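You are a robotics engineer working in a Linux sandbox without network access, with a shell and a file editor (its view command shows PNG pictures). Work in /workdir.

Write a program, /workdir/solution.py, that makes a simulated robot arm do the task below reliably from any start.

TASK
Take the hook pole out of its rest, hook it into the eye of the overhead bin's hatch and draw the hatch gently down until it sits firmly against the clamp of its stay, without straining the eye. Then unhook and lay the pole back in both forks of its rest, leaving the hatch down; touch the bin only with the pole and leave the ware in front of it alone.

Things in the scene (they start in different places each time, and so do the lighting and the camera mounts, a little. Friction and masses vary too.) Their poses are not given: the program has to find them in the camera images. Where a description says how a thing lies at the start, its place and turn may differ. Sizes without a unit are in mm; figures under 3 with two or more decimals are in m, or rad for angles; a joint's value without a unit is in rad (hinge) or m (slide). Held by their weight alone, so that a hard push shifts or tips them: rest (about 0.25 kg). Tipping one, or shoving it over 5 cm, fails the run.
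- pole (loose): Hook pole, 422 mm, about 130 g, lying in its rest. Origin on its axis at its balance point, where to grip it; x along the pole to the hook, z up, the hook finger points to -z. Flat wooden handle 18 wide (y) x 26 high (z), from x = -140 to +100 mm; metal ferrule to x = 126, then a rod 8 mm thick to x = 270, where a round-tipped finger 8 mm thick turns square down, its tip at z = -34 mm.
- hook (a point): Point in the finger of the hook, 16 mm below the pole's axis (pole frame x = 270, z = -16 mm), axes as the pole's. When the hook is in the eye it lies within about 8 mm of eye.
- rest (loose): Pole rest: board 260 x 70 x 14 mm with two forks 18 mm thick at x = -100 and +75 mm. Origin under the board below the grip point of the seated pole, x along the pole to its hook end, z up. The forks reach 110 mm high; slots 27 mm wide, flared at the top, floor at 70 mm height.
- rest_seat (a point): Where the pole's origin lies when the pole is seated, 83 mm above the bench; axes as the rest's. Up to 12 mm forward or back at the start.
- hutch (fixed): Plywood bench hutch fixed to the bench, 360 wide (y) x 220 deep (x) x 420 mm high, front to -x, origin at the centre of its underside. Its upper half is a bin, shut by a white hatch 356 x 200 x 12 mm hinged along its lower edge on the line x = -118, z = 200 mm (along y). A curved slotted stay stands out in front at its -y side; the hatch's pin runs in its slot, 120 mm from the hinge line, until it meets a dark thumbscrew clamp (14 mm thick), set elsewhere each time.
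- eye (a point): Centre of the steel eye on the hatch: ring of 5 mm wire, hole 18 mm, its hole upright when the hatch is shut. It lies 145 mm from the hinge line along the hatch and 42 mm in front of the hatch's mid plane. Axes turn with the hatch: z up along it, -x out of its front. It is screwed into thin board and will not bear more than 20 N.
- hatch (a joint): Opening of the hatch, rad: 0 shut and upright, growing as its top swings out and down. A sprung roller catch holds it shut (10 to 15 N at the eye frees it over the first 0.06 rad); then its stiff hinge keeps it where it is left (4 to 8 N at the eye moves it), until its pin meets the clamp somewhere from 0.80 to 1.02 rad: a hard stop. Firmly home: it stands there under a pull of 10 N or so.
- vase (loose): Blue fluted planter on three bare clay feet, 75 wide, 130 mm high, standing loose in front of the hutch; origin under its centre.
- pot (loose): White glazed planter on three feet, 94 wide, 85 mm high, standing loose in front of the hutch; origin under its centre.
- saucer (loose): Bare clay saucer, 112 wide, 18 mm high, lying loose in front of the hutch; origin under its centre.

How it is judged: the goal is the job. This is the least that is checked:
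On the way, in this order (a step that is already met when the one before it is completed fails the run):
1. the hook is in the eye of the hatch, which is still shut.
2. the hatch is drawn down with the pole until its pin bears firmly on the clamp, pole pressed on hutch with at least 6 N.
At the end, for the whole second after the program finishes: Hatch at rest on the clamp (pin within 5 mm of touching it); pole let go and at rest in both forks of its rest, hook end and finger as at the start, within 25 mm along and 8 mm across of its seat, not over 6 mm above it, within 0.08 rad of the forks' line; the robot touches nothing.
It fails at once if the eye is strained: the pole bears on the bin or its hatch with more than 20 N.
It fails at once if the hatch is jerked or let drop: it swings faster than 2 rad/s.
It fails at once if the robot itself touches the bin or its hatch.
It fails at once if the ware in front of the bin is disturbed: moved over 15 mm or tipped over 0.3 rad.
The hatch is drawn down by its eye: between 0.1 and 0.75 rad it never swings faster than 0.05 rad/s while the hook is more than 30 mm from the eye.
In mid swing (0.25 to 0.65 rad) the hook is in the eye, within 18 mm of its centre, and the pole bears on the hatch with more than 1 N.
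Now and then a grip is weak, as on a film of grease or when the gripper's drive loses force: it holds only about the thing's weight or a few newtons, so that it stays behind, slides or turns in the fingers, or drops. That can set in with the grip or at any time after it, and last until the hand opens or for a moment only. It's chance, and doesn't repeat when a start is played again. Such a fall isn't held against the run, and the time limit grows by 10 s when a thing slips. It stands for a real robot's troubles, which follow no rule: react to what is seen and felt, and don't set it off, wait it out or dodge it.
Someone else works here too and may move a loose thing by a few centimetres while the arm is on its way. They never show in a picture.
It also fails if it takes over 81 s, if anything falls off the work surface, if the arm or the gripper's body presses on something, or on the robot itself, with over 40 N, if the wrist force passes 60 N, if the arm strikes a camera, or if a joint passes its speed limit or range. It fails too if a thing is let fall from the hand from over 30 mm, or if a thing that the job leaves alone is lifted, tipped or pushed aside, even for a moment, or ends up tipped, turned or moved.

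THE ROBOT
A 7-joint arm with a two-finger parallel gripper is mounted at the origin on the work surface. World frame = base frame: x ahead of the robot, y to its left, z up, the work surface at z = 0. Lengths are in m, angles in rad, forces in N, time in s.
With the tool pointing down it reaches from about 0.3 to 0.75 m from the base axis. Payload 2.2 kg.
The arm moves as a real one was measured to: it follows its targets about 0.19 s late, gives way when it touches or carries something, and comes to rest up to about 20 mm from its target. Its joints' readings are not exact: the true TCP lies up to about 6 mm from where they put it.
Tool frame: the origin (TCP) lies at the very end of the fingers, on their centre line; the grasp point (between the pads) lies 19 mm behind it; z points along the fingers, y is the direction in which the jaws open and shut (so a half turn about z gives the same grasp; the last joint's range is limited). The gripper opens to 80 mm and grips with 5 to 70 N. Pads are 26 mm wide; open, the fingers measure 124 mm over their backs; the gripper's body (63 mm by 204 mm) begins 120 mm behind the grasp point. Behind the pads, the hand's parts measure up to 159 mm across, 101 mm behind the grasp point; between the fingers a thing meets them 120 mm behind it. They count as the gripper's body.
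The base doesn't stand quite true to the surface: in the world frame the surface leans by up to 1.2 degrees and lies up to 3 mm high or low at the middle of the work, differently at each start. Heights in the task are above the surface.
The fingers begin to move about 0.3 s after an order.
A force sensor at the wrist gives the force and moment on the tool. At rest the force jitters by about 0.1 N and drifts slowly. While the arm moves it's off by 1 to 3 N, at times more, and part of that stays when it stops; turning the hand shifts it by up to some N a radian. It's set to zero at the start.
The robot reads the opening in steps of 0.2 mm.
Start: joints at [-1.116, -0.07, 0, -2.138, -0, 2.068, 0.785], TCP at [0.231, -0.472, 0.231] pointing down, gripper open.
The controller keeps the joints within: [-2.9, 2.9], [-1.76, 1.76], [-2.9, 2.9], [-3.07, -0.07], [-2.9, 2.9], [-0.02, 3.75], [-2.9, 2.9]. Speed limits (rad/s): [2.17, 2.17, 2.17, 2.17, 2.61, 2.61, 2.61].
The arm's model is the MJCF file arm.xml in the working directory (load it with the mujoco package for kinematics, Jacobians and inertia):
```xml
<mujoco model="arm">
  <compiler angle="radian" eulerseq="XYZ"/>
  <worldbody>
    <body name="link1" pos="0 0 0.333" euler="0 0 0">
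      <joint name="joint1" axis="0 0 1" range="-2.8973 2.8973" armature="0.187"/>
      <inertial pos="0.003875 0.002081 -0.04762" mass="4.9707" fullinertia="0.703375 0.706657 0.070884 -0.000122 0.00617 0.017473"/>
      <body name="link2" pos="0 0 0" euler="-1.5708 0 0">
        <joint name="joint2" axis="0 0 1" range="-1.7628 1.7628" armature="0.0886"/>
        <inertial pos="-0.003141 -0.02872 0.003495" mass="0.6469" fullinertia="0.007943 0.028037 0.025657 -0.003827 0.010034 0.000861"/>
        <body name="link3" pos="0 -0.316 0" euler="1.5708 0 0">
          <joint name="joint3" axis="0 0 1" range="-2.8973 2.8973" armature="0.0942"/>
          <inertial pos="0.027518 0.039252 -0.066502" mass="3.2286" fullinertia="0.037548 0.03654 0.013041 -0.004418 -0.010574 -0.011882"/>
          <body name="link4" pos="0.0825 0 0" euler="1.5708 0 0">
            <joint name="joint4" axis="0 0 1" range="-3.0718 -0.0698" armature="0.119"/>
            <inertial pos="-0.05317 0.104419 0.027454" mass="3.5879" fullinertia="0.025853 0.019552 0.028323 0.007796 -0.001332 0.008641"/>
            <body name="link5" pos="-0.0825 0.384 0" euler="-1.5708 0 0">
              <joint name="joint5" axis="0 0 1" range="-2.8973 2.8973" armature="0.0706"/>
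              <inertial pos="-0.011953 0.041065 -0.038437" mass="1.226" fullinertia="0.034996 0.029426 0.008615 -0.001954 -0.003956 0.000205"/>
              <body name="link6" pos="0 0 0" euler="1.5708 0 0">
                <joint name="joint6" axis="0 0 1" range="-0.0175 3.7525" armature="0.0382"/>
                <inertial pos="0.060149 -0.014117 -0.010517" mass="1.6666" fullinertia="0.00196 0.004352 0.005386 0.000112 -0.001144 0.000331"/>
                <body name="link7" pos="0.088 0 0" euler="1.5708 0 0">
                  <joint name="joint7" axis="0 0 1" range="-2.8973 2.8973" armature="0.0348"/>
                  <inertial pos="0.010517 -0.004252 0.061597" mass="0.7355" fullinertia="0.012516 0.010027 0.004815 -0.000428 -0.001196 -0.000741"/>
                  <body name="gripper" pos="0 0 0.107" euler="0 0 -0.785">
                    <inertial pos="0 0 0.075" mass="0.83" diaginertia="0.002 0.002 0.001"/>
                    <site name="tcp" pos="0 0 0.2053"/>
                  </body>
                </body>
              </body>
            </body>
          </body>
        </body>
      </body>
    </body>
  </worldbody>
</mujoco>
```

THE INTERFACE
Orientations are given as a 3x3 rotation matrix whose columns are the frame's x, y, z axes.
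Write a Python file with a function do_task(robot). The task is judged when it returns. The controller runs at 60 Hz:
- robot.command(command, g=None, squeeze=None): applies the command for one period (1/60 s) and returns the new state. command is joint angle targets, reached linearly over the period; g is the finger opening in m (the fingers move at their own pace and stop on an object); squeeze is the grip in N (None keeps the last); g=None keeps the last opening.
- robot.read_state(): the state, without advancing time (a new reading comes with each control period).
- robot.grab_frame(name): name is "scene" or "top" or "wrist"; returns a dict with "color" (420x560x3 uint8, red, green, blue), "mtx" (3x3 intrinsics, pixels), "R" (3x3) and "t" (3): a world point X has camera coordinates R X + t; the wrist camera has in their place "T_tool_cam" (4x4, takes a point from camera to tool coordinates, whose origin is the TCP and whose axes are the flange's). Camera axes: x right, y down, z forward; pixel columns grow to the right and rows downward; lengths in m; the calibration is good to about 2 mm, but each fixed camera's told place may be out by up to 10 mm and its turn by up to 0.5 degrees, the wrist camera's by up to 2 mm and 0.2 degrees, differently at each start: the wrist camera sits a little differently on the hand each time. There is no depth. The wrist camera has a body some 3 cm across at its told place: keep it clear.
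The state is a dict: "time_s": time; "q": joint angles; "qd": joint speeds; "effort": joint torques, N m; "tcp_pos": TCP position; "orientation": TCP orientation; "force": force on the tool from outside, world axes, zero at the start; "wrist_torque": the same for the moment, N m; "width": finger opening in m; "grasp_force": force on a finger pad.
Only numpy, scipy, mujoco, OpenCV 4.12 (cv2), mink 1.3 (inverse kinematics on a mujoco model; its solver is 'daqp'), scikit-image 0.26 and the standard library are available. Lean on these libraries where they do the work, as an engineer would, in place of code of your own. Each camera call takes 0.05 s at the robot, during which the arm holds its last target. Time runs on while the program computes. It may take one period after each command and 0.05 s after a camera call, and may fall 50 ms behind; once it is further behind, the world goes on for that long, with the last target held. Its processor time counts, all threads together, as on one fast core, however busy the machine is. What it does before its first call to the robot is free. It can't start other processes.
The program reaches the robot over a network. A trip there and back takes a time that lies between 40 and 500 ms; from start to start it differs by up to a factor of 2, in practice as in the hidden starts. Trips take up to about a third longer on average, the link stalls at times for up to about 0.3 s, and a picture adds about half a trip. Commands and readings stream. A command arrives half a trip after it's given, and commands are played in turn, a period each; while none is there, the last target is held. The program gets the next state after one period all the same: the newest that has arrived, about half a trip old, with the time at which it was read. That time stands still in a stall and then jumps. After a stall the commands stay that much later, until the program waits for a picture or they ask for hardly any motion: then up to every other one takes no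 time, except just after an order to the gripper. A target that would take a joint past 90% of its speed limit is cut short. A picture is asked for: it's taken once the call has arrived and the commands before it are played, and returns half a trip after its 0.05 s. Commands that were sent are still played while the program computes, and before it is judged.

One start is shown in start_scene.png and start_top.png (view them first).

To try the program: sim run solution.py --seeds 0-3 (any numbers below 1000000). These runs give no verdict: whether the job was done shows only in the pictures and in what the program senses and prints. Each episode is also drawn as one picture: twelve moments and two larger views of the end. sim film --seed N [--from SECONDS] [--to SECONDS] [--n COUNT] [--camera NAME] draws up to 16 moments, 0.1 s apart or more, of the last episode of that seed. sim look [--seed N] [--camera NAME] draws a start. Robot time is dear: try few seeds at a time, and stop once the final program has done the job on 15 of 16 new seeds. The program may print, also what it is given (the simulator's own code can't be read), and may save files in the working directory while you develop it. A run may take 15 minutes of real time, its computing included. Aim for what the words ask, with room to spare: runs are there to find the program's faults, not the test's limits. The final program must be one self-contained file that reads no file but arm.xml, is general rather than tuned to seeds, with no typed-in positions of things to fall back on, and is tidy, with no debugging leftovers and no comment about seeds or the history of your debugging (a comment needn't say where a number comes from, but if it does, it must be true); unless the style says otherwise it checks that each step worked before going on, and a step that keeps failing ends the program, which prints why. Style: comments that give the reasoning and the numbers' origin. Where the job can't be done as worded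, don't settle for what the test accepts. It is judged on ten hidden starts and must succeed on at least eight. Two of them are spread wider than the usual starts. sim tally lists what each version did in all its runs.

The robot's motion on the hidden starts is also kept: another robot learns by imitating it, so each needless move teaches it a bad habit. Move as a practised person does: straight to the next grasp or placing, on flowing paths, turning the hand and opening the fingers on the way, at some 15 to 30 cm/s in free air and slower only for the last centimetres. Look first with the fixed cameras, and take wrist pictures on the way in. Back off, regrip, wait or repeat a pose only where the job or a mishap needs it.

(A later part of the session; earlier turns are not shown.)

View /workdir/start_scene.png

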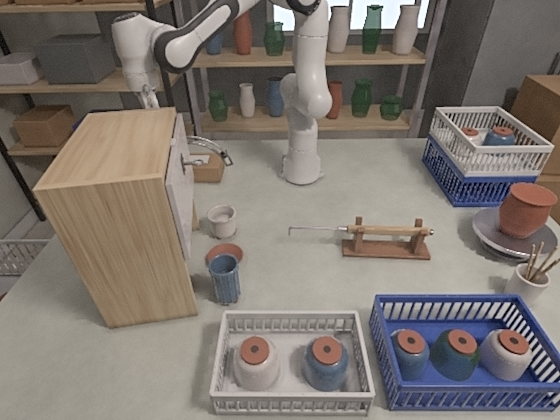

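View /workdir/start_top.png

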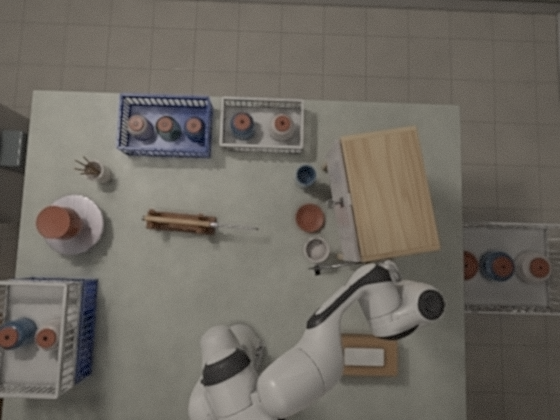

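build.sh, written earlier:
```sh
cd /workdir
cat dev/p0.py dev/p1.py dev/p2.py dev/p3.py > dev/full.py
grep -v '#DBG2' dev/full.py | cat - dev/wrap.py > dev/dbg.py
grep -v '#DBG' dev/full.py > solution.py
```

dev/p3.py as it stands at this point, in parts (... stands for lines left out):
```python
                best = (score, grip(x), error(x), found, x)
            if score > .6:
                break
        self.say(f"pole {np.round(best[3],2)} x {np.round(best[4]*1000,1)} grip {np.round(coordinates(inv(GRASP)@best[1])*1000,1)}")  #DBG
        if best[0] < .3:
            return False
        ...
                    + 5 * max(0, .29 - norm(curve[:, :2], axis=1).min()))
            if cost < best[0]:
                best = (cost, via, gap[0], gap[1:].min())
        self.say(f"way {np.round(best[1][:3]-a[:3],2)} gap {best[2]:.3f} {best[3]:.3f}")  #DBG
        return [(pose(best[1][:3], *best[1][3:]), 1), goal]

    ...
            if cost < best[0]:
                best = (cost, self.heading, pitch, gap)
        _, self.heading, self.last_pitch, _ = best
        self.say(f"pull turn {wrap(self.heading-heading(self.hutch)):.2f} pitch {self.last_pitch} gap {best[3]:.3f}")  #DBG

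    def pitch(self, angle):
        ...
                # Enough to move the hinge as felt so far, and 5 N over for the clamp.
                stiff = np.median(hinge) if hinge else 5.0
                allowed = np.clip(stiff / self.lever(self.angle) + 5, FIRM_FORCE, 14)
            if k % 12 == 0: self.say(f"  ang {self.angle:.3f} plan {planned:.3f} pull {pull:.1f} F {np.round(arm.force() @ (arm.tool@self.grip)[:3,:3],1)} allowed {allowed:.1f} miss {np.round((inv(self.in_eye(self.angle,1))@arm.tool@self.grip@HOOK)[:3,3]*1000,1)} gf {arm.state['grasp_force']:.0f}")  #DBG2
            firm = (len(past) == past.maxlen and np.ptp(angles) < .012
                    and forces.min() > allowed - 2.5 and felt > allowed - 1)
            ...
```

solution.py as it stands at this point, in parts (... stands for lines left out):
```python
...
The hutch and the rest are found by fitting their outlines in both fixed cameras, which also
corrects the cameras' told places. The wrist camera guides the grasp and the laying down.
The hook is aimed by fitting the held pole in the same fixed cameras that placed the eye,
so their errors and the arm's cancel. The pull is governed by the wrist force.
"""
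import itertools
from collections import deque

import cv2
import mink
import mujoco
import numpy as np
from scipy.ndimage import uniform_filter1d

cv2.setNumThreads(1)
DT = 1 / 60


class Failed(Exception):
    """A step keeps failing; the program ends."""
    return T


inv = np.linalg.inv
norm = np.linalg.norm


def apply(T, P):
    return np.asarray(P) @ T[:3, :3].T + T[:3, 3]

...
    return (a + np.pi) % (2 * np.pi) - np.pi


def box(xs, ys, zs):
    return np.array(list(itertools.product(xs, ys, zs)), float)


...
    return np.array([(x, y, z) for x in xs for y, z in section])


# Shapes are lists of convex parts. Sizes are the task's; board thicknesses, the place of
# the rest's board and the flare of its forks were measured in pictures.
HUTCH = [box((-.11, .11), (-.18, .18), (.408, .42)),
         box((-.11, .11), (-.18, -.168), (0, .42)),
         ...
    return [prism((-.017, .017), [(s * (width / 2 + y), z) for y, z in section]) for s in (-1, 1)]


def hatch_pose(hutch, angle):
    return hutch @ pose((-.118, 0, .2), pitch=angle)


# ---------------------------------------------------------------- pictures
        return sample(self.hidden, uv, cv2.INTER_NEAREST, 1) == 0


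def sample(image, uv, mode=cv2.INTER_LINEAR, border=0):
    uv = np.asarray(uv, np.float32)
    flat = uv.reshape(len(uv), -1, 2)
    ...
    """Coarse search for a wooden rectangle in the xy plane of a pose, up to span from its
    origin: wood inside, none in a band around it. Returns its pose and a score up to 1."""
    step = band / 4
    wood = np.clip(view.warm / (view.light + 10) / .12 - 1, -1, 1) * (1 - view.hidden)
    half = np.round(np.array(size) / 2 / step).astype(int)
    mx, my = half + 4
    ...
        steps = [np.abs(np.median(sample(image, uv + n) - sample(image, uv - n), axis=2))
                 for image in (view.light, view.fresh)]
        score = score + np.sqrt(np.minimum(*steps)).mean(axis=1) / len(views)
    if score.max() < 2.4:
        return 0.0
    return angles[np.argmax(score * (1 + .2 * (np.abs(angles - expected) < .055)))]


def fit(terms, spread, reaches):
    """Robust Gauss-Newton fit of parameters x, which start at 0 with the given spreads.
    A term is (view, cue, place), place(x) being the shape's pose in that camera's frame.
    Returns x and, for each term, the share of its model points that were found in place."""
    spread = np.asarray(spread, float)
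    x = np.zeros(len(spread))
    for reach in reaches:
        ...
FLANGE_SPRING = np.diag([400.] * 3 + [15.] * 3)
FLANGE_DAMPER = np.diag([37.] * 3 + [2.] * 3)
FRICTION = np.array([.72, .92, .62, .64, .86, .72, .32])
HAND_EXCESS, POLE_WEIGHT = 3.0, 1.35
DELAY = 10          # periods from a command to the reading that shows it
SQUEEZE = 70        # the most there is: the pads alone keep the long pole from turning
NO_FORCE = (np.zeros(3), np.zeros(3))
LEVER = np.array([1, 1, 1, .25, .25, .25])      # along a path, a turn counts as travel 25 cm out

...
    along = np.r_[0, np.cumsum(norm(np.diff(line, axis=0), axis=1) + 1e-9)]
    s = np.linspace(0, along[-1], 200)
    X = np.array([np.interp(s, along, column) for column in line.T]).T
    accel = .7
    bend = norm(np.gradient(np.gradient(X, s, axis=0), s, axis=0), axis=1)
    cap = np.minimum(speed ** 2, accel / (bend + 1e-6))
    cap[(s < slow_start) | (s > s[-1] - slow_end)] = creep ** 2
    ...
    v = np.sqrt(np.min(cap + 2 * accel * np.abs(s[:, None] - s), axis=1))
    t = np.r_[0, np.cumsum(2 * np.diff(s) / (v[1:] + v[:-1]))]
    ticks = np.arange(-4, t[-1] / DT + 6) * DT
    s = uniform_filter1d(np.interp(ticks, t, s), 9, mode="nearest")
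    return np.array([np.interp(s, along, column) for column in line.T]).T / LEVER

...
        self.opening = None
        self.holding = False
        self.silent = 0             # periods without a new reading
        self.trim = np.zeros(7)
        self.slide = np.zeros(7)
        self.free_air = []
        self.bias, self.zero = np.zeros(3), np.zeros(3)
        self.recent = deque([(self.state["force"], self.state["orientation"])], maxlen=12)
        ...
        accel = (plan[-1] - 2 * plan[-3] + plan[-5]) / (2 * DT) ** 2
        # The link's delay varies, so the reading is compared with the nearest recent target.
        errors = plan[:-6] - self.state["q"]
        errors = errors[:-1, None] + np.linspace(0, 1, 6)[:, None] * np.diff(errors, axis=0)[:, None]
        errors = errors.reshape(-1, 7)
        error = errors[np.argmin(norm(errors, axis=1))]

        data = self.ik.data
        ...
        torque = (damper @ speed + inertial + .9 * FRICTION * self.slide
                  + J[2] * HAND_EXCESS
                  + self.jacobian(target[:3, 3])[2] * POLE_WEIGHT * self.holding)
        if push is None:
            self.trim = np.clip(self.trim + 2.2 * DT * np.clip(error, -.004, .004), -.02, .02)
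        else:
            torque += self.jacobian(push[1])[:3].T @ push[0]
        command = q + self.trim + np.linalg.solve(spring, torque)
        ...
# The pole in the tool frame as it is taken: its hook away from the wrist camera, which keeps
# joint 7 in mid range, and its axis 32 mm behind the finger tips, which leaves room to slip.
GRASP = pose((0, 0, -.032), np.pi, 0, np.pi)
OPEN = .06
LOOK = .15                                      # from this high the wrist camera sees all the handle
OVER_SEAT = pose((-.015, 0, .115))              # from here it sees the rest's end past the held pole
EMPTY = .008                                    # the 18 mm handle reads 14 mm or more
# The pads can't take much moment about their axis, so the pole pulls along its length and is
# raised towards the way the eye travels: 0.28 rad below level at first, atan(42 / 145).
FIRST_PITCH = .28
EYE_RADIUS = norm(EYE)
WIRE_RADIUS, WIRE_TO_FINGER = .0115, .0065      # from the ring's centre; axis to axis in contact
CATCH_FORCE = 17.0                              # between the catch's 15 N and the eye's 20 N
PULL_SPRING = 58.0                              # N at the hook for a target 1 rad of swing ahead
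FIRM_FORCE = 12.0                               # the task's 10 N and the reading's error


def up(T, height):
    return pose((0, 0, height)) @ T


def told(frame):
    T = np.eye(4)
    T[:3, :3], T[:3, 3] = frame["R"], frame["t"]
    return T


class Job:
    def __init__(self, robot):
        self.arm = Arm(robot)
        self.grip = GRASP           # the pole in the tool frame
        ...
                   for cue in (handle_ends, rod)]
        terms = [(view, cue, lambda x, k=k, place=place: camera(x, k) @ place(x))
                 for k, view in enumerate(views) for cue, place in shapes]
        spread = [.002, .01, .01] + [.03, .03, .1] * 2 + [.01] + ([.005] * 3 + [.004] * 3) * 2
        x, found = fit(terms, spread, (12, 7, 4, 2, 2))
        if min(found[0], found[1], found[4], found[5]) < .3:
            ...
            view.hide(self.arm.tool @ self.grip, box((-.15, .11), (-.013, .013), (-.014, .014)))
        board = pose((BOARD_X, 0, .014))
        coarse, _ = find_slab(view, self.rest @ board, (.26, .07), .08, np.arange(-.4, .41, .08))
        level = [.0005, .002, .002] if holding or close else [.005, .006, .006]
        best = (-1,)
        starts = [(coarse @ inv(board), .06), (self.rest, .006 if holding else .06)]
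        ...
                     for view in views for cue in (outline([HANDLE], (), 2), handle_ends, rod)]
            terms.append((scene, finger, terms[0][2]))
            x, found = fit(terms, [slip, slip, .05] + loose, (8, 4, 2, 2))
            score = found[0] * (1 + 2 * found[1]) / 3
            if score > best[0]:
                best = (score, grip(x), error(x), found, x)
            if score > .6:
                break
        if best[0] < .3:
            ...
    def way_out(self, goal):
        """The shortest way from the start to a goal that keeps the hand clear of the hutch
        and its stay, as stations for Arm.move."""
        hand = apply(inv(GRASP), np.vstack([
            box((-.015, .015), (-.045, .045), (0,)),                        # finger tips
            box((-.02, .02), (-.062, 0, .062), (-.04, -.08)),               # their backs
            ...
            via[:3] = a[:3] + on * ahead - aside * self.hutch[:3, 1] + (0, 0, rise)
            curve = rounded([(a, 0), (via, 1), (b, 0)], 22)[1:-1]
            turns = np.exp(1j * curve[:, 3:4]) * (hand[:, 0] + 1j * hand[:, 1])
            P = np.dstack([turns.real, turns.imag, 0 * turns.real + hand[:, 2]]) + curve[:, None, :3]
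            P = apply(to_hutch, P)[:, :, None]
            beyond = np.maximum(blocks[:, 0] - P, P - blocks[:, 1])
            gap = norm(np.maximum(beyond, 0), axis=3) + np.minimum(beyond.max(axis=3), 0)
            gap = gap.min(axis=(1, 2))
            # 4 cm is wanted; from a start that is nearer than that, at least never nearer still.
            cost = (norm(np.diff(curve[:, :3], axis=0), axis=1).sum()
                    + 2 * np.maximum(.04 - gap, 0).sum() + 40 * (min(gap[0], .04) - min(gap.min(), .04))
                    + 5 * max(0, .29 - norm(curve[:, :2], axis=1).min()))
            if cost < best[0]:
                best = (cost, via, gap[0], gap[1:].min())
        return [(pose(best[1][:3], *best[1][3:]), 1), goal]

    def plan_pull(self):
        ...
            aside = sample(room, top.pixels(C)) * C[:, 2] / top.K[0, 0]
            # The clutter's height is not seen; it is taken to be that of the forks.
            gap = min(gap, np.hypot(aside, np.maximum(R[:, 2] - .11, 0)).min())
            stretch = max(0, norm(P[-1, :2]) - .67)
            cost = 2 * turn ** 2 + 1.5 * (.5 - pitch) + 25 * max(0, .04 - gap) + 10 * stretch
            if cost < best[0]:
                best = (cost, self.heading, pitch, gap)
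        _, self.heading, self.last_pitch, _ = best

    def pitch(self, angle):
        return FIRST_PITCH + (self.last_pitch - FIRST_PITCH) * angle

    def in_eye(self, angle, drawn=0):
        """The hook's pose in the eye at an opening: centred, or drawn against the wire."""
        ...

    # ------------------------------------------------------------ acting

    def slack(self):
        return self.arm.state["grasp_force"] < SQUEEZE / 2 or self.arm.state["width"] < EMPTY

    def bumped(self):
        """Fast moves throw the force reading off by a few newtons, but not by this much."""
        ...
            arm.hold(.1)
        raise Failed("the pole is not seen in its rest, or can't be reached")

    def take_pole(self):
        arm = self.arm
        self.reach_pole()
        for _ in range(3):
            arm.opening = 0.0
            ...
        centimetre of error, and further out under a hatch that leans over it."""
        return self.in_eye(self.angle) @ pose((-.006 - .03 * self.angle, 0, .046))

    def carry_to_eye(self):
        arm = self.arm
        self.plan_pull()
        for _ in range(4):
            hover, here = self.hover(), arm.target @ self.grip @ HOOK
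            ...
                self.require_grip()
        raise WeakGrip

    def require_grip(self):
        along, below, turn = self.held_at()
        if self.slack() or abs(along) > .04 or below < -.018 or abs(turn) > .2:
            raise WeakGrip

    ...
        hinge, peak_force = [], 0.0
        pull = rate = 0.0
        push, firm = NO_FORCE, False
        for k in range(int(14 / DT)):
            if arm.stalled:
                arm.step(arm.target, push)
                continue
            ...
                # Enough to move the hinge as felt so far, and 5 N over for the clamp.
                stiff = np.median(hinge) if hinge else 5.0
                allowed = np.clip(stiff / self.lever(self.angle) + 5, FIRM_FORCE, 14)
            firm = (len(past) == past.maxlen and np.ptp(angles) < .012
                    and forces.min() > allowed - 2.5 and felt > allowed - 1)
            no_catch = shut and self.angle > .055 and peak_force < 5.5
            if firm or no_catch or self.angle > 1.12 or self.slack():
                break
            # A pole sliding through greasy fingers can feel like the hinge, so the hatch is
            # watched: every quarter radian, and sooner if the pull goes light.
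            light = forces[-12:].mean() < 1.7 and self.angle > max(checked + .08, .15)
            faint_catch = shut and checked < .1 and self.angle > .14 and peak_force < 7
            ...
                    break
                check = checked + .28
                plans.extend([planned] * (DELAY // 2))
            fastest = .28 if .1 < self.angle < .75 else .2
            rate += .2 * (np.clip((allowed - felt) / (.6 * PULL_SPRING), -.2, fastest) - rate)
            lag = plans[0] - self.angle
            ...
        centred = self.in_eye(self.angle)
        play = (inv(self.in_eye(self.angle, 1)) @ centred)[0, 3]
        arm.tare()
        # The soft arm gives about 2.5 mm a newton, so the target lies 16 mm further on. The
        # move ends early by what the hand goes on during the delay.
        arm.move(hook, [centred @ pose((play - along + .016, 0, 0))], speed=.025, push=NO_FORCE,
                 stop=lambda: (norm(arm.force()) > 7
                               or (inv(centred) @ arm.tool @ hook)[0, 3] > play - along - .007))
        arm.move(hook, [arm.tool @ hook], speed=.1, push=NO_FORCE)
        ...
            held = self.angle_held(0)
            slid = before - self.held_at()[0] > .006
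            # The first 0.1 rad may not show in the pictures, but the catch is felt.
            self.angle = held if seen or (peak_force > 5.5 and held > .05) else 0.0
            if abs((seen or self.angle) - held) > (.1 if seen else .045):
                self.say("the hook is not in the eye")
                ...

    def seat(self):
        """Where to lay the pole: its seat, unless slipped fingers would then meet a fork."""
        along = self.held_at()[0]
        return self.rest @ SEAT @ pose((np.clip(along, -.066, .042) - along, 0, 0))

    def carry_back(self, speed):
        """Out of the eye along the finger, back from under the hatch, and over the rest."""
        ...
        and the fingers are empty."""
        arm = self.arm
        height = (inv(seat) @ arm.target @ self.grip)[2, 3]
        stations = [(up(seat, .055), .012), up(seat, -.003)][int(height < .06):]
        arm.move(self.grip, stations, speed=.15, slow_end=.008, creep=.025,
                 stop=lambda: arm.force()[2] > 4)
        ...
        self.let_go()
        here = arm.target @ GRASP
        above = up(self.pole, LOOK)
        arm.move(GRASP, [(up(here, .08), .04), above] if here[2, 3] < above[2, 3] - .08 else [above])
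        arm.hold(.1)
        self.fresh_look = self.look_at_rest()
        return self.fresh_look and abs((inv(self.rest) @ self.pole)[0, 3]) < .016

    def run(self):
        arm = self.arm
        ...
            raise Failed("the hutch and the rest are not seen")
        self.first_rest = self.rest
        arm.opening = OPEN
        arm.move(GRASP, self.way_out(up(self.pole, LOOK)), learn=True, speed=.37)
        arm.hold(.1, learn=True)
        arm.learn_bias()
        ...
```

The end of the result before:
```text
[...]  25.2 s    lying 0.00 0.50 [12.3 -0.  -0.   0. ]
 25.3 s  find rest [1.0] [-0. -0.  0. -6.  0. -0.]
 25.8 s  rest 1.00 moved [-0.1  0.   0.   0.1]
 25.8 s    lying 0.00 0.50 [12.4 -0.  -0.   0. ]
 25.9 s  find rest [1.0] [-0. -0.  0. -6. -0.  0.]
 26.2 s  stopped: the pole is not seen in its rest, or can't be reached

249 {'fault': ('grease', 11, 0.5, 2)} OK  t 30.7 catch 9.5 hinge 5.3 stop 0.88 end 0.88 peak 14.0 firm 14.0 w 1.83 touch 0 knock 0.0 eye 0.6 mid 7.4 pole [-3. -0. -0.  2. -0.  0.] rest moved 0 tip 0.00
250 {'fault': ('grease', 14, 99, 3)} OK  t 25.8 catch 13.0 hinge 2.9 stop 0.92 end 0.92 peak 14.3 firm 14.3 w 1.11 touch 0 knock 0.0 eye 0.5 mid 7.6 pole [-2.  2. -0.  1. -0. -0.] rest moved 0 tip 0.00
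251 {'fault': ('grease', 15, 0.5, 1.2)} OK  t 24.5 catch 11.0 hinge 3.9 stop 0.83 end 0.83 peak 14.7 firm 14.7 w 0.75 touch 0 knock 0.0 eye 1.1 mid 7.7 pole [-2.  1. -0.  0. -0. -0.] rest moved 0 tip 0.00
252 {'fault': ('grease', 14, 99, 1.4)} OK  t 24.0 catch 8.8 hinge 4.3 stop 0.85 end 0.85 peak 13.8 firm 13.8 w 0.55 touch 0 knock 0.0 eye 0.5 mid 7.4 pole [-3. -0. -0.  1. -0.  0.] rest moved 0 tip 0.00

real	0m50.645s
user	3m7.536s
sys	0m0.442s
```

```bash
cd /workdir; cat dev/wrap.py; ls -t data | head -5; python - <<'E'
import pickle,glob,os,numpy as np
for f in sorted(glob.glob('data/run_*.pkl'),key=os.path.getmtime)[-8:]:
    d=pickle.load(open(f,'rb'))
    print(f,type(d), list(d.keys()) if isinstance(d,dict) else [type(x) for x in d][:3])
    break
E
awk 'length>100{print FILENAME": "FNR": "length}' solution.py; python -m pyflakes solution.py 2>&1 | head
```

```bash
cd /workdir; cat dev/show.py; cat dev/t4.py
```

```text


_inner = do_task
class _Rec:
    def __init__(s, r): s.r=r; s.log=[]; s.pics=[]; s.job=None
    def read_state(s): return s.r.read_state()
    def command(s,c,g=None,sq=None):
        st=s.r.command(c,g,sq); a=s.job.arm
        s.log.append(dict(st,cmd=np.array(c),plan=a.plan[-1],target=a.target,F=a.force(1),trim=a.trim.copy(),angle=s.job.angle,grip=s.job.grip)); return st
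    def grab_frame(s,n):
        f=s.r.grab_frame(n); s.pics.append(dict(f,name=n,s=s.r.read_state(),k=len(s.log))); return f
def do_task(robot):
    import pickle,time,traceback
    r=_Rec(robot); r.job=job=Job(r)
    try: job.run()
    except Failed as e: job.say(f"stopped: {e}")
    except Exception: print(traceback.format_exc())
    fn='/workdir/data/run_%d.pkl'%(time.time()*1000%1e9)
    pickle.dump((r.log,r.pics,{k:v for k,v in vars(job).items() if isinstance(v,(float,np.ndarray,bool))}),open(fn,'wb')); print(fn)
run_224496814.pkl
run_224493020.pkl
run_224490598.pkl
run_224490449.pkl
run_224451169.pkl
data/run_224446293.pkl <class 'tuple'> [<class 'list'>, <class 'list'>, <class 'dict'>]
solution.py: 478: 101
solution.py: 547: 101
solution.py: 548: 101
solution.py: 789: 101
solution.py: 796: 104
solution.py: 1200: 101
```

```text
import sys;sys.path.insert(0,'dev')
from plot import *;import pickle
from full import *
log,pics,job=pickle.load(open(sys.argv[1],'rb'))
g=lambda k:np.array([l[k] for l in log]); t=g('time_s'); R=g('orientation'); p=g('tcp_pos'); T=g('target')
hook=p+R@(GRASP@HOOK)[:3,3]; ht=(T@GRASP@HOOK)[:,:3,3]
err=np.array([ (lambda e:e[np.argmin(norm(e,axis=1))])(hook[i]-ht[max(0,i-25):i+1]) for i in range(len(t))])
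sp=norm(np.gradient(uniform_filter1d(T[:,:3,3],3,axis=0),axis=0),axis=1)*60
Rp=R@GRASP[:3,:3]
plot('m.png',[('tcp',t,p),('speed plan, qd',t,np.c_[sp,norm(g('qd'),axis=1)/4]),('hook err',t,np.clip(err*1e3,-8,8)),('trim',t,g('trim')),('F pole',t,np.einsum('ni,nij->nj',g('F'),Rp)),('M pole',t,np.einsum('ni,nij->nj',g('wrist_torque'),Rp)),('w, gf',t,np.c_[g('width')*1e3,g('grasp_force')]),('angle',t,g('angle'))],H=200)
im=[q['color'] for q in pics]; im+=[im[0]*0]*(-len(im)%4)
cv2.imwrite('m2.png',np.vstack([np.hstack(im[i:i+4]) for i in range(0,len(im),4)])[...,::-1])
from hang import *
for i in range(12):
    d=pickle.load(open(f'data/c{i}.pkl','rb')); J=Job(Fake([dict(d[n],s=d['s']) for n in ('scene','top')])); t=time.process_time(); ok=J.survey(); t1=time.process_time(); J.first_rest=J.rest
    J.way_out(up(J.pole,LOOK)); t2=time.process_time(); J.plan_pull(); print(i,ok,np.round([t1-t,t2-t1,time.process_time()-t2],3))
```

```bash
cd /workdir; python - <<'E'
import pickle,glob,os,numpy as np,sys
sys.path.insert(0,'dev')
import full as S, mujoco
for f in sorted(glob.glob('data/run_*.pkl'),key=os.path.getmtime)[-8:]:
    log,pics,job=pickle.load(open(f,'rb'))
    t=np.array([l['time_s'] for l in log]);p=np.array([l['tcp_pos'] for l in log])
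    v=np.linalg.norm(p[10:]-p[:-10],axis=1)/np.maximum(t[10:]-t[:-10],1e-3)
    print(f, 'vmax first 4 s %.2f, later %.2f'%(v[t[10:]<4].max(), v[t[10:]>4].max()), 'qd max',np.abs([l['qd'] for l in log]).max(0).round(2))
l=log[int(len(log)*.55)]
class R:
    def read_state(s): return l
a=S.Arm(R()); J=a.jacobian(a.ik.data.xpos[-1]); K=S.JOINT_SPRING+J.T@S.FLANGE_SPRING@J
H=a.tool@S.GRASP@S.HOOK; Jh=a.jacobian(H[:3,3])[:3]; u=H[:3,0]; print('give',u@Jh@np.linalg.solve(K,Jh.T@u), S.EYE_RADIUS/58)
E
```

```text
data/run_224446293.pkl vmax first 4 s 0.29, later 0.33 qd max [0.85 0.72 0.01 0.65 0.81 0.68 0.65]
data/run_224447897.pkl vmax first 4 s 0.30, later 0.33 qd max [0.93 0.75 0.01 0.79 0.78 0.64 0.63]
data/run_224447931.pkl vmax first 4 s 0.29, later 0.30 qd max [0.8  0.64 0.04 0.53 0.75 0.7  0.5 ]
data/run_224451169.pkl vmax first 4 s 0.30, later 0.31 qd max [0.8  0.63 0.02 0.68 0.67 0.68 0.75]
data/run_224490449.pkl vmax first 4 s 0.30, later 0.31 qd max [0.84 0.72 0.02 0.8  0.76 0.69 0.54]
data/run_224490598.pkl vmax first 4 s 0.29, later 0.30 qd max [0.8  0.74 0.01 0.7  0.81 0.62 0.69]
data/run_224493020.pkl vmax first 4 s 0.27, later 0.32 qd max [0.78 0.77 0.01 1.   0.77 0.67 0.74]
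data/run_224496814.pkl vmax first 4 s 0.30, later 0.32 qd max [0.98 0.74 0.02 0.54 0.76 0.69 0.69]
give 0.0028082736508823953 0.002602763097779531
```

```bash
cd /workdir; cp solution.py dev/before_tidy.py; cat > dev/tidy.py <<'E'
def patch(fn, pairs):
    s=open(fn).read()
    for a,b in pairs:
        assert s.count(a)==1,(fn,a,s.count(a))
        s=s.replace(a,b)
    open(fn,'w').write(s)

patch('dev/p0.py',[
('''so their errors and the arm's cancel. The pull is governed by the wrist force.
''','''so their errors and the arm's cancel. The pull is governed by the wrist force.

A weak grip is answered by laying the pole back and taking it afresh. A pole that has fallen
anywhere but into its rest is not picked up: the program stops and says so.

Units are m, rad, N and s. Thresholds on grey levels and on the scores of fits were set by
hand on this cell's pictures.
'''),
('''inv = np.linalg.inv''','''inv = np.linalg.inv''') if False else ('DT = 1 / 60\n','DT = 1 / 60\ninv, norm = np.linalg.inv, np.linalg.norm\n'),
])
patch('dev/p1.py',[
('''inv = np.linalg.inv
norm = np.linalg.norm


''',''),
('''def box(xs, ys, zs):
''','''def up(T, height):
    return pose((0, 0, height)) @ T


def box(xs, ys, zs):
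'''),
('''# Shapes are lists of convex parts. Sizes are the task's; board thicknesses, the place of
# the rest's board and the flare of its forks were measured in pictures.''',
'''# Shapes are lists of convex parts, each in its thing's own frame. Sizes are the task's; board
# thicknesses, the place of the rest's board, the flare of its forks and the rounding of the
# handle were measured in pictures.'''),
('''def hatch_pose(hutch, angle):
''','''def hatch_pose(hutch, angle):
    """The hatch's frame, on its hinge line."""
'''),
('''def sample(image''','''def told(frame):
    """A fixed camera's pose as it is told, from world to camera."""
    T = np.eye(4)
    T[:3, :3], T[:3, 3] = frame["R"], frame["t"]
    return T


def sample(image'''),
('''    wood = np.clip(view.warm''','''    # From -1 on grey to +1 on what is clearly warm for its brightness; 0 where hidden.
    wood = np.clip(view.warm'''),
('''    if score.max() < 2.4:
''','''    if score.max() < 2.4:           # between the scores of a shut hatch and of an open one
'''),
('''    A term is (view, cue, place), place(x) being the shape's pose in that camera's frame.
''','''    A term is (view, cue, place), place(x) being the shape's pose in that camera's frame.
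    Each round searches as many pixels from the model as its entry in reaches.
'''),
])
patch('dev/p2.py',[
('''HAND_EXCESS, POLE_WEIGHT = 3.0, 1.35
DELAY = 10          # periods from a command to the reading that shows it
''','''HAND_EXCESS, POLE_WEIGHT = 3.0, 1.35
GIVE = .0026        # m/N: what these springs come to along the pole at the hatch, roughly
DELAY = 10          # periods from a command to the reading that shows it
'''),
('''    accel = .7
''','''    accel = .7      # m/s2, along the path and in bends: full speed is reached in 0.4 s
'''),
('''    s = uniform_filter1d(''','''    # Averaging over 0.15 s takes the steps out of the acceleration.
    s = uniform_filter1d('''),
('''        self.trim = np.zeros(7)
        self.slide = np.zeros(7)
''','''        self.trim = np.zeros(7)     # slowly summed joint errors
        self.slide = np.zeros(7)    # the way each joint is going, -1 to 1
'''),
('''        errors = errors[:-1, None] + np.linspace(0, 1, 6)[:, None] * np.diff(errors, axis=0)[:, None]
        errors = errors.reshape(-1, 7)
''','''        errors = np.linspace(errors[:-1], errors[1:], 6).reshape(-1, 7)
'''),
('''        if push is None:
            self.trim''','''        if push is None:
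            # Errors count only up to 4 mrad, so that a lag or a touch can't wind the trim up.
            self.trim'''),
])
patch('dev/p3.py',[
('''OPEN = .06
LOOK = .15                                      # from this high the wrist camera sees all the handle
OVER_SEAT = pose((-.015, 0, .115))              # from here it sees the rest's end past the held pole
EMPTY = .008                                    # the 18 mm handle reads 14 mm or more
''','''OPEN = .06                              # 21 mm of room on either side of the handle
LOOK = .15                              # from this high the wrist camera sees all the handle
OVER_SEAT = pose((-.015, 0, .115))      # from here it sees the rest's end past the held pole
EMPTY = .008                            # the 18 mm handle, squeezed, reads 14 mm or more
'''),
('''WIRE_RADIUS, WIRE_TO_FINGER = .0115, .0065      # from the ring's centre; axis to axis in contact
CATCH_FORCE = 17.0                              # between the catch's 15 N and the eye's 20 N
PULL_SPRING = 58.0                              # N at the hook for a target 1 rad of swing ahead
FIRM_FORCE = 12.0                               # the task's 10 N and the reading's error


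def up(T, height):
    return pose((0, 0, height)) @ T


def told(frame):
    T = np.eye(4)
    T[:3, :3], T[:3, 3] = frame["R"], frame["t"]
    return T
''','''WIRE_RADIUS = .009 + .0025              # half the hole and half the wire
WIRE_TO_FINGER = .0025 + .004           # axis to axis, in contact
CATCH_FORCE = 17.0                      # between the catch's 15 N and the eye's 20 N
FIRM_FORCE = 12.0                       # the task's 10 N and the reading's error
CATCH_FELT = 5.5                        # about half the least that frees the catch
PULL_SPRING = EYE_RADIUS / GIVE         # N at the hook for a target 1 rad of swing ahead
'''),
('''        spread = [.002, .01, .01]''','''        # Spreads: bench height and lean (about half the task's limits), the coarse search's
        # error for hutch and rest, the pole's place in the forks, and each camera's place and
        # turn (about half the task's limits again).
        spread = [.002, .01, .01]'''),
('''        level = [.0005''','''        # Its height and lean are free only in the first, whole view from above.
        level = [.0005'''),
('''            score = found[0] * (1 + 2 * found[1]) / 3
            if score > best[0]:
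                best = (score, grip(x), error(x), found, x)
''','''            # The outline alone can't tell a slide along the pole, so the ends count most.
            score = found[0] * (1 + 2 * found[1]) / 3
            if score > best[0]:
                best = (score, grip(x), error(x))
                dbg = found, x  #DBG
'''),
('''pole {np.round(best[3],2)} x {np.round(best[4]*1000,1)}''','''pole {np.round(dbg[0],2)} x {np.round(dbg[1]*1000,1)}'''),
('''        hand = apply(inv(GRASP), np.vstack([''','''        # The hand's sizes are the task's; the stay's and its screw's were measured in pictures.
        hand = apply(inv(GRASP), np.vstack(['''),
('''            P = np.dstack([turns.real, turns.imag, 0 * turns.real + hand[:, 2]]) + curve[:, None, :3]
            P = apply(to_hutch, P)[:, :, None]
''','''            P = np.dstack(np.broadcast_arrays(turns.real, turns.imag, hand[:, 2]))
            P = apply(to_hutch, P + curve[:, None, :3])[:, :, None]
'''),
('''            # 4 cm is wanted; from a start that is nearer than that, at least never nearer still.
''','''            # 4 cm is wanted; from a start that is nearer than that, at least never nearer still.
            # The way also stays outside the arm's least reach.
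'''),
('''                    + 2 * np.maximum(.04 - gap, 0).sum() + 40 * (min(gap[0], .04) - min(gap.min(), .04))
''','''                    + 2 * np.maximum(.04 - gap, 0).sum()
                    + 40 * (min(gap[0], .04) - min(gap.min(), .04))
'''),
('''                best = (cost, via, gap[0], gap[1:].min())
''','''                best = (cost, via)
                dbg = gap[0], gap[1:].min()  #DBG
'''),
('''gap {best[2]:.3f} {best[3]:.3f}")''','''gap {dbg[0]:.3f} {dbg[1]:.3f}")'''),
('''            stretch = max(''','''            # 4 cm of room is wanted, and the grasp 8 cm inside the arm's reach.
            stretch = max('''),
('''                best = (cost, self.heading, pitch, gap)
        _, self.heading, self.last_pitch, _ = best
''','''                best = (cost, self.heading, pitch)
                dbg = gap  #DBG
        _, self.heading, self.last_pitch = best
'''),
('''gap {best[3]:.3f}")''','''gap {dbg:.3f}")'''),
('''    def pitch(self, angle):
''','''    def pitch(self, angle):
        """The pole's pitch at an opening; it is last_pitch at 1 rad."""
'''),
('''    def slack(self):
''','''    def slack(self):
        """Whether the gripper's drive has lost its force, or the fingers are empty."""
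'''),
('''    def take_pole(self):
''','''    def take_pole(self):
        """Grips the pole at its balance point, and goes on only once the full squeeze is felt."""
'''),
('''    def carry_to_eye(self):
''','''    def carry_to_eye(self):
        """Out of the forks and to the hover in one sweep, watching the grip on the way."""
'''),
('''    def require_grip(self):
''','''    def require_grip(self):
        """Gives the grip up once the pole has slid or turned far, or the pads are half off it."""
'''),
('''        for k in range(int(14 / DT)):
''','''        for _ in range(int(14 / DT)):           # about twice what the pull takes
'''),
('if k % 12 == 0:','if _ % 12 == 0:'),
('''            firm = (len(past)''','''            # Firm: under 2 mm of travel at the eye in 0.4 s, the pull near its allowance.
            firm = (len(past)'''),
('''peak_force < 5.5
            if firm''','''peak_force < CATCH_FELT
            if firm'''),
('''            # watched: every quarter radian, and sooner if the pull goes light.''','''            # watched: every 0.28 rad (4 cm at the eye), and sooner if the pull goes light.'''),
('''            fastest = .28''','''            # In rad/s: 4 cm/s at the eye, and 3 cm/s at the catch and where the clamp may be.
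            # The pull closes on its allowance with a time constant of 0.6 s, and takes up the
            # lag with one of 0.4 s: both well above the delay, so that neither can ring.
            fastest = .28'''),
('''        # The soft arm gives about 2.5 mm a newton, so the target lies 16 mm further on. The
        # move ends early by what the hand goes on during the delay.
        arm.move(hook, [centred @ pose((play - along + .016, 0, 0))], speed=.025, push=NO_FORCE,
''','''        # The target lies further on by what the arm gives under 6 N. The move ends early by
        # the 7 mm that the hand goes on while the delay passes and it brakes.
        arm.move(hook, [centred @ pose((play - along + 6 * GIVE, 0, 0))], speed=.025, push=NO_FORCE,
'''),
('(peak_force > 5.5 and','(peak_force > CATCH_FELT and'),
('''        along = self.held_at()[0]
        return self.rest''','''        along = self.held_at()[0]
        # The forks' inner faces are at -91 and +66 mm; 24 mm or more is left for half a finger.
        return self.rest'''),
('''        stations = [(up(seat, .055)''','''        # The pole's underside clears the forks 40 mm above the seat. The target is 3 mm below
        # the seat, so that the pole rests on the slots' floors before it is let go.
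        stations = [(up(seat, .055)'''),
('''        arm.move(GRASP, [(up(here, .08), .04), above] if here[2, 3] < above[2, 3] - .08 else [above])
''','''        low = here[2, 3] < above[2, 3] - .08
        arm.move(GRASP, [(up(here, .08), .04), above] if low else [above])
'''),
('''        self.fresh_look = self.look_at_rest()
''','''        self.fresh_look = self.look_at_rest()
        # 25 mm along is allowed; 16 leaves room for the picture's error.
'''),
('''        arm.move(GRASP, self.way_out(''','''        # With the hand's turn counted in the path, this speed is 30 cm/s at the fingers.
        arm.move(GRASP, self.way_out('''),
])
E
python dev/tidy.py && sh dev/build.sh; awk 'length>100{print FILENAME": "FNR": "length}' solution.py; grep -n "dbg\|DBG\|seed" solution.py; export OMP_NUM_THREADS=1; python dev/t4.py | cut -c1-100|tail -40; python dev/mysim.py "[(s,{}) for s in range(100,104)]+[(245,dict(fault=('grease',5,99,4))),(226,dict(fault=('drive',9,99,4)))]" 0
```

```text
  0.0 s  way [ 0.02  0.19 -0.01] gap 0.057 0.042
  0.0 s  pull turn 0.00 pitch 0.5 gap 0.050
0 True [0.268 0.035 0.023]
  0.0 s  way [-0.06  0.01  0.  ] gap 0.049 0.051
  0.0 s  pull turn 0.20 pitch 0.5 gap 0.042
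1 True [0.256 0.031 0.02 ]
  0.0 s  way [-0.17 -0.06  0.32] gap 0.007 0.011
  0.0 s  pull turn 0.00 pitch 0.5 gap 0.180
2 True [0.252 0.031 0.018]
  0.0 s  way [-0.18  0.01  0.32] gap -0.005 -0.001
  0.0 s  pull turn 0.20 pitch 0.5 gap 0.047
3 True [0.235 0.034 0.018]
  0.0 s  way [-0.18 -0.03  0.24] gap 0.015 0.018
  0.0 s  pull turn 0.00 pitch 0.5 gap 0.053
4 True [0.269 0.034 0.022]
  0.0 s  way [-0.1   0.23 -0.01] gap 0.021 0.025
  0.0 s  pull turn 0.00 pitch 0.5 gap 0.041
5 True [0.273 0.035 0.02 ]
  0.0 s  way [-0.18 -0.    0.16] gap 0.002 0.006
  0.0 s  pull turn 0.20 pitch 0.5 gap 0.053
6 True [0.293 0.033 0.02 ]
  0.0 s  way [-0.17  0.06 -0.  ] gap 0.014 0.018
  0.0 s  pull turn 0.30 pitch 0.5 gap 0.044
7 True [0.264 0.031 0.019]
  0.0 s  way [-0.12  0.    0.  ] gap 0.069 0.054
  0.0 s  pull turn -0.05 pitch 0.5 gap 0.045
8 True [0.262 0.032 0.022]
  0.0 s  way [0.01 0.19 0.07] gap 0.077 0.044
  0.0 s  pull turn 0.00 pitch 0.5 gap 0.086
9 True [0.285 0.033 0.02 ]
  0.0 s  way [-0.1   0.18  0.07] gap 0.042 0.045
  0.0 s  pull turn -0.10 pitch 0.5 gap 0.045
10 True [0.273 0.034 0.023]
  0.0 s  way [-0.12  0.03 -0.  ] gap 0.020 0.023
  0.0 s  pull turn 0.15 pitch 0.5 gap 0.053
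11 True [0.261 0.028 0.018]
100 {} OK  t 26.1 catch 12.3 hinge 3.2 stop 1.00 end 1.00 peak 12.7 firm 12.2 w 0.85 touch 0 knock 0.0 eye 1.2 mid 9.4 pole [-1.  2. -0. -1. -0. -0.] rest moved 0 tip 0.00
101 {} OK  t 25.2 catch 13.9 hinge 3.4 stop 0.88 end 0.88 peak 15.2 firm 15.2 w 0.82 touch 0 knock 0.0 eye 0.9 mid 8.1 pole [ 0.  0. -0.  0. -0. -0.] rest moved 0 tip 0.00
102 {} OK  t 24.9 catch 14.0 hinge 3.4 stop 0.92 end 0.92 peak 14.5 firm 12.7 w 1.01 touch 0 knock 0.0 eye 0.5 mid 7.4 pole [ 1.  0. -0.  2. -0.  0.] rest moved 0 tip 0.00
103 {} OK  t 25.3 catch 12.4 hinge 4.1 stop 0.95 end 0.95 peak 12.3 firm 11.9 w 0.86 touch 0 knock 0.0 eye 0.6 mid 7.3 pole [-3. -0. -0. -0. -0.  0.] rest moved 0 tip 0.00
245 {'fault': ('grease', 5, 99, 4)} OK  t 42.7 catch 9.8 hinge 3.2 stop 0.86 end 0.86 peak 13.5 firm 13.5 w 0.72 touch 0 knock 0.0 eye 0.7 mid 7.3 pole [ 1.  2. -0. -1. -0. -0.] rest moved 0 tip 0.00
226 {'fault': ('drive', 9, 99, 4)} OK  t 38.7 catch 12.9 hinge 4.8 stop 0.81 end 0.81 peak 12.9 firm 12.0 w 0.69 touch 0 knock 0.0 eye 0.1 mid 7.3 pole [ 1.  1. -0. -2. -0. -0.] rest moved 0 tip 0.00
```

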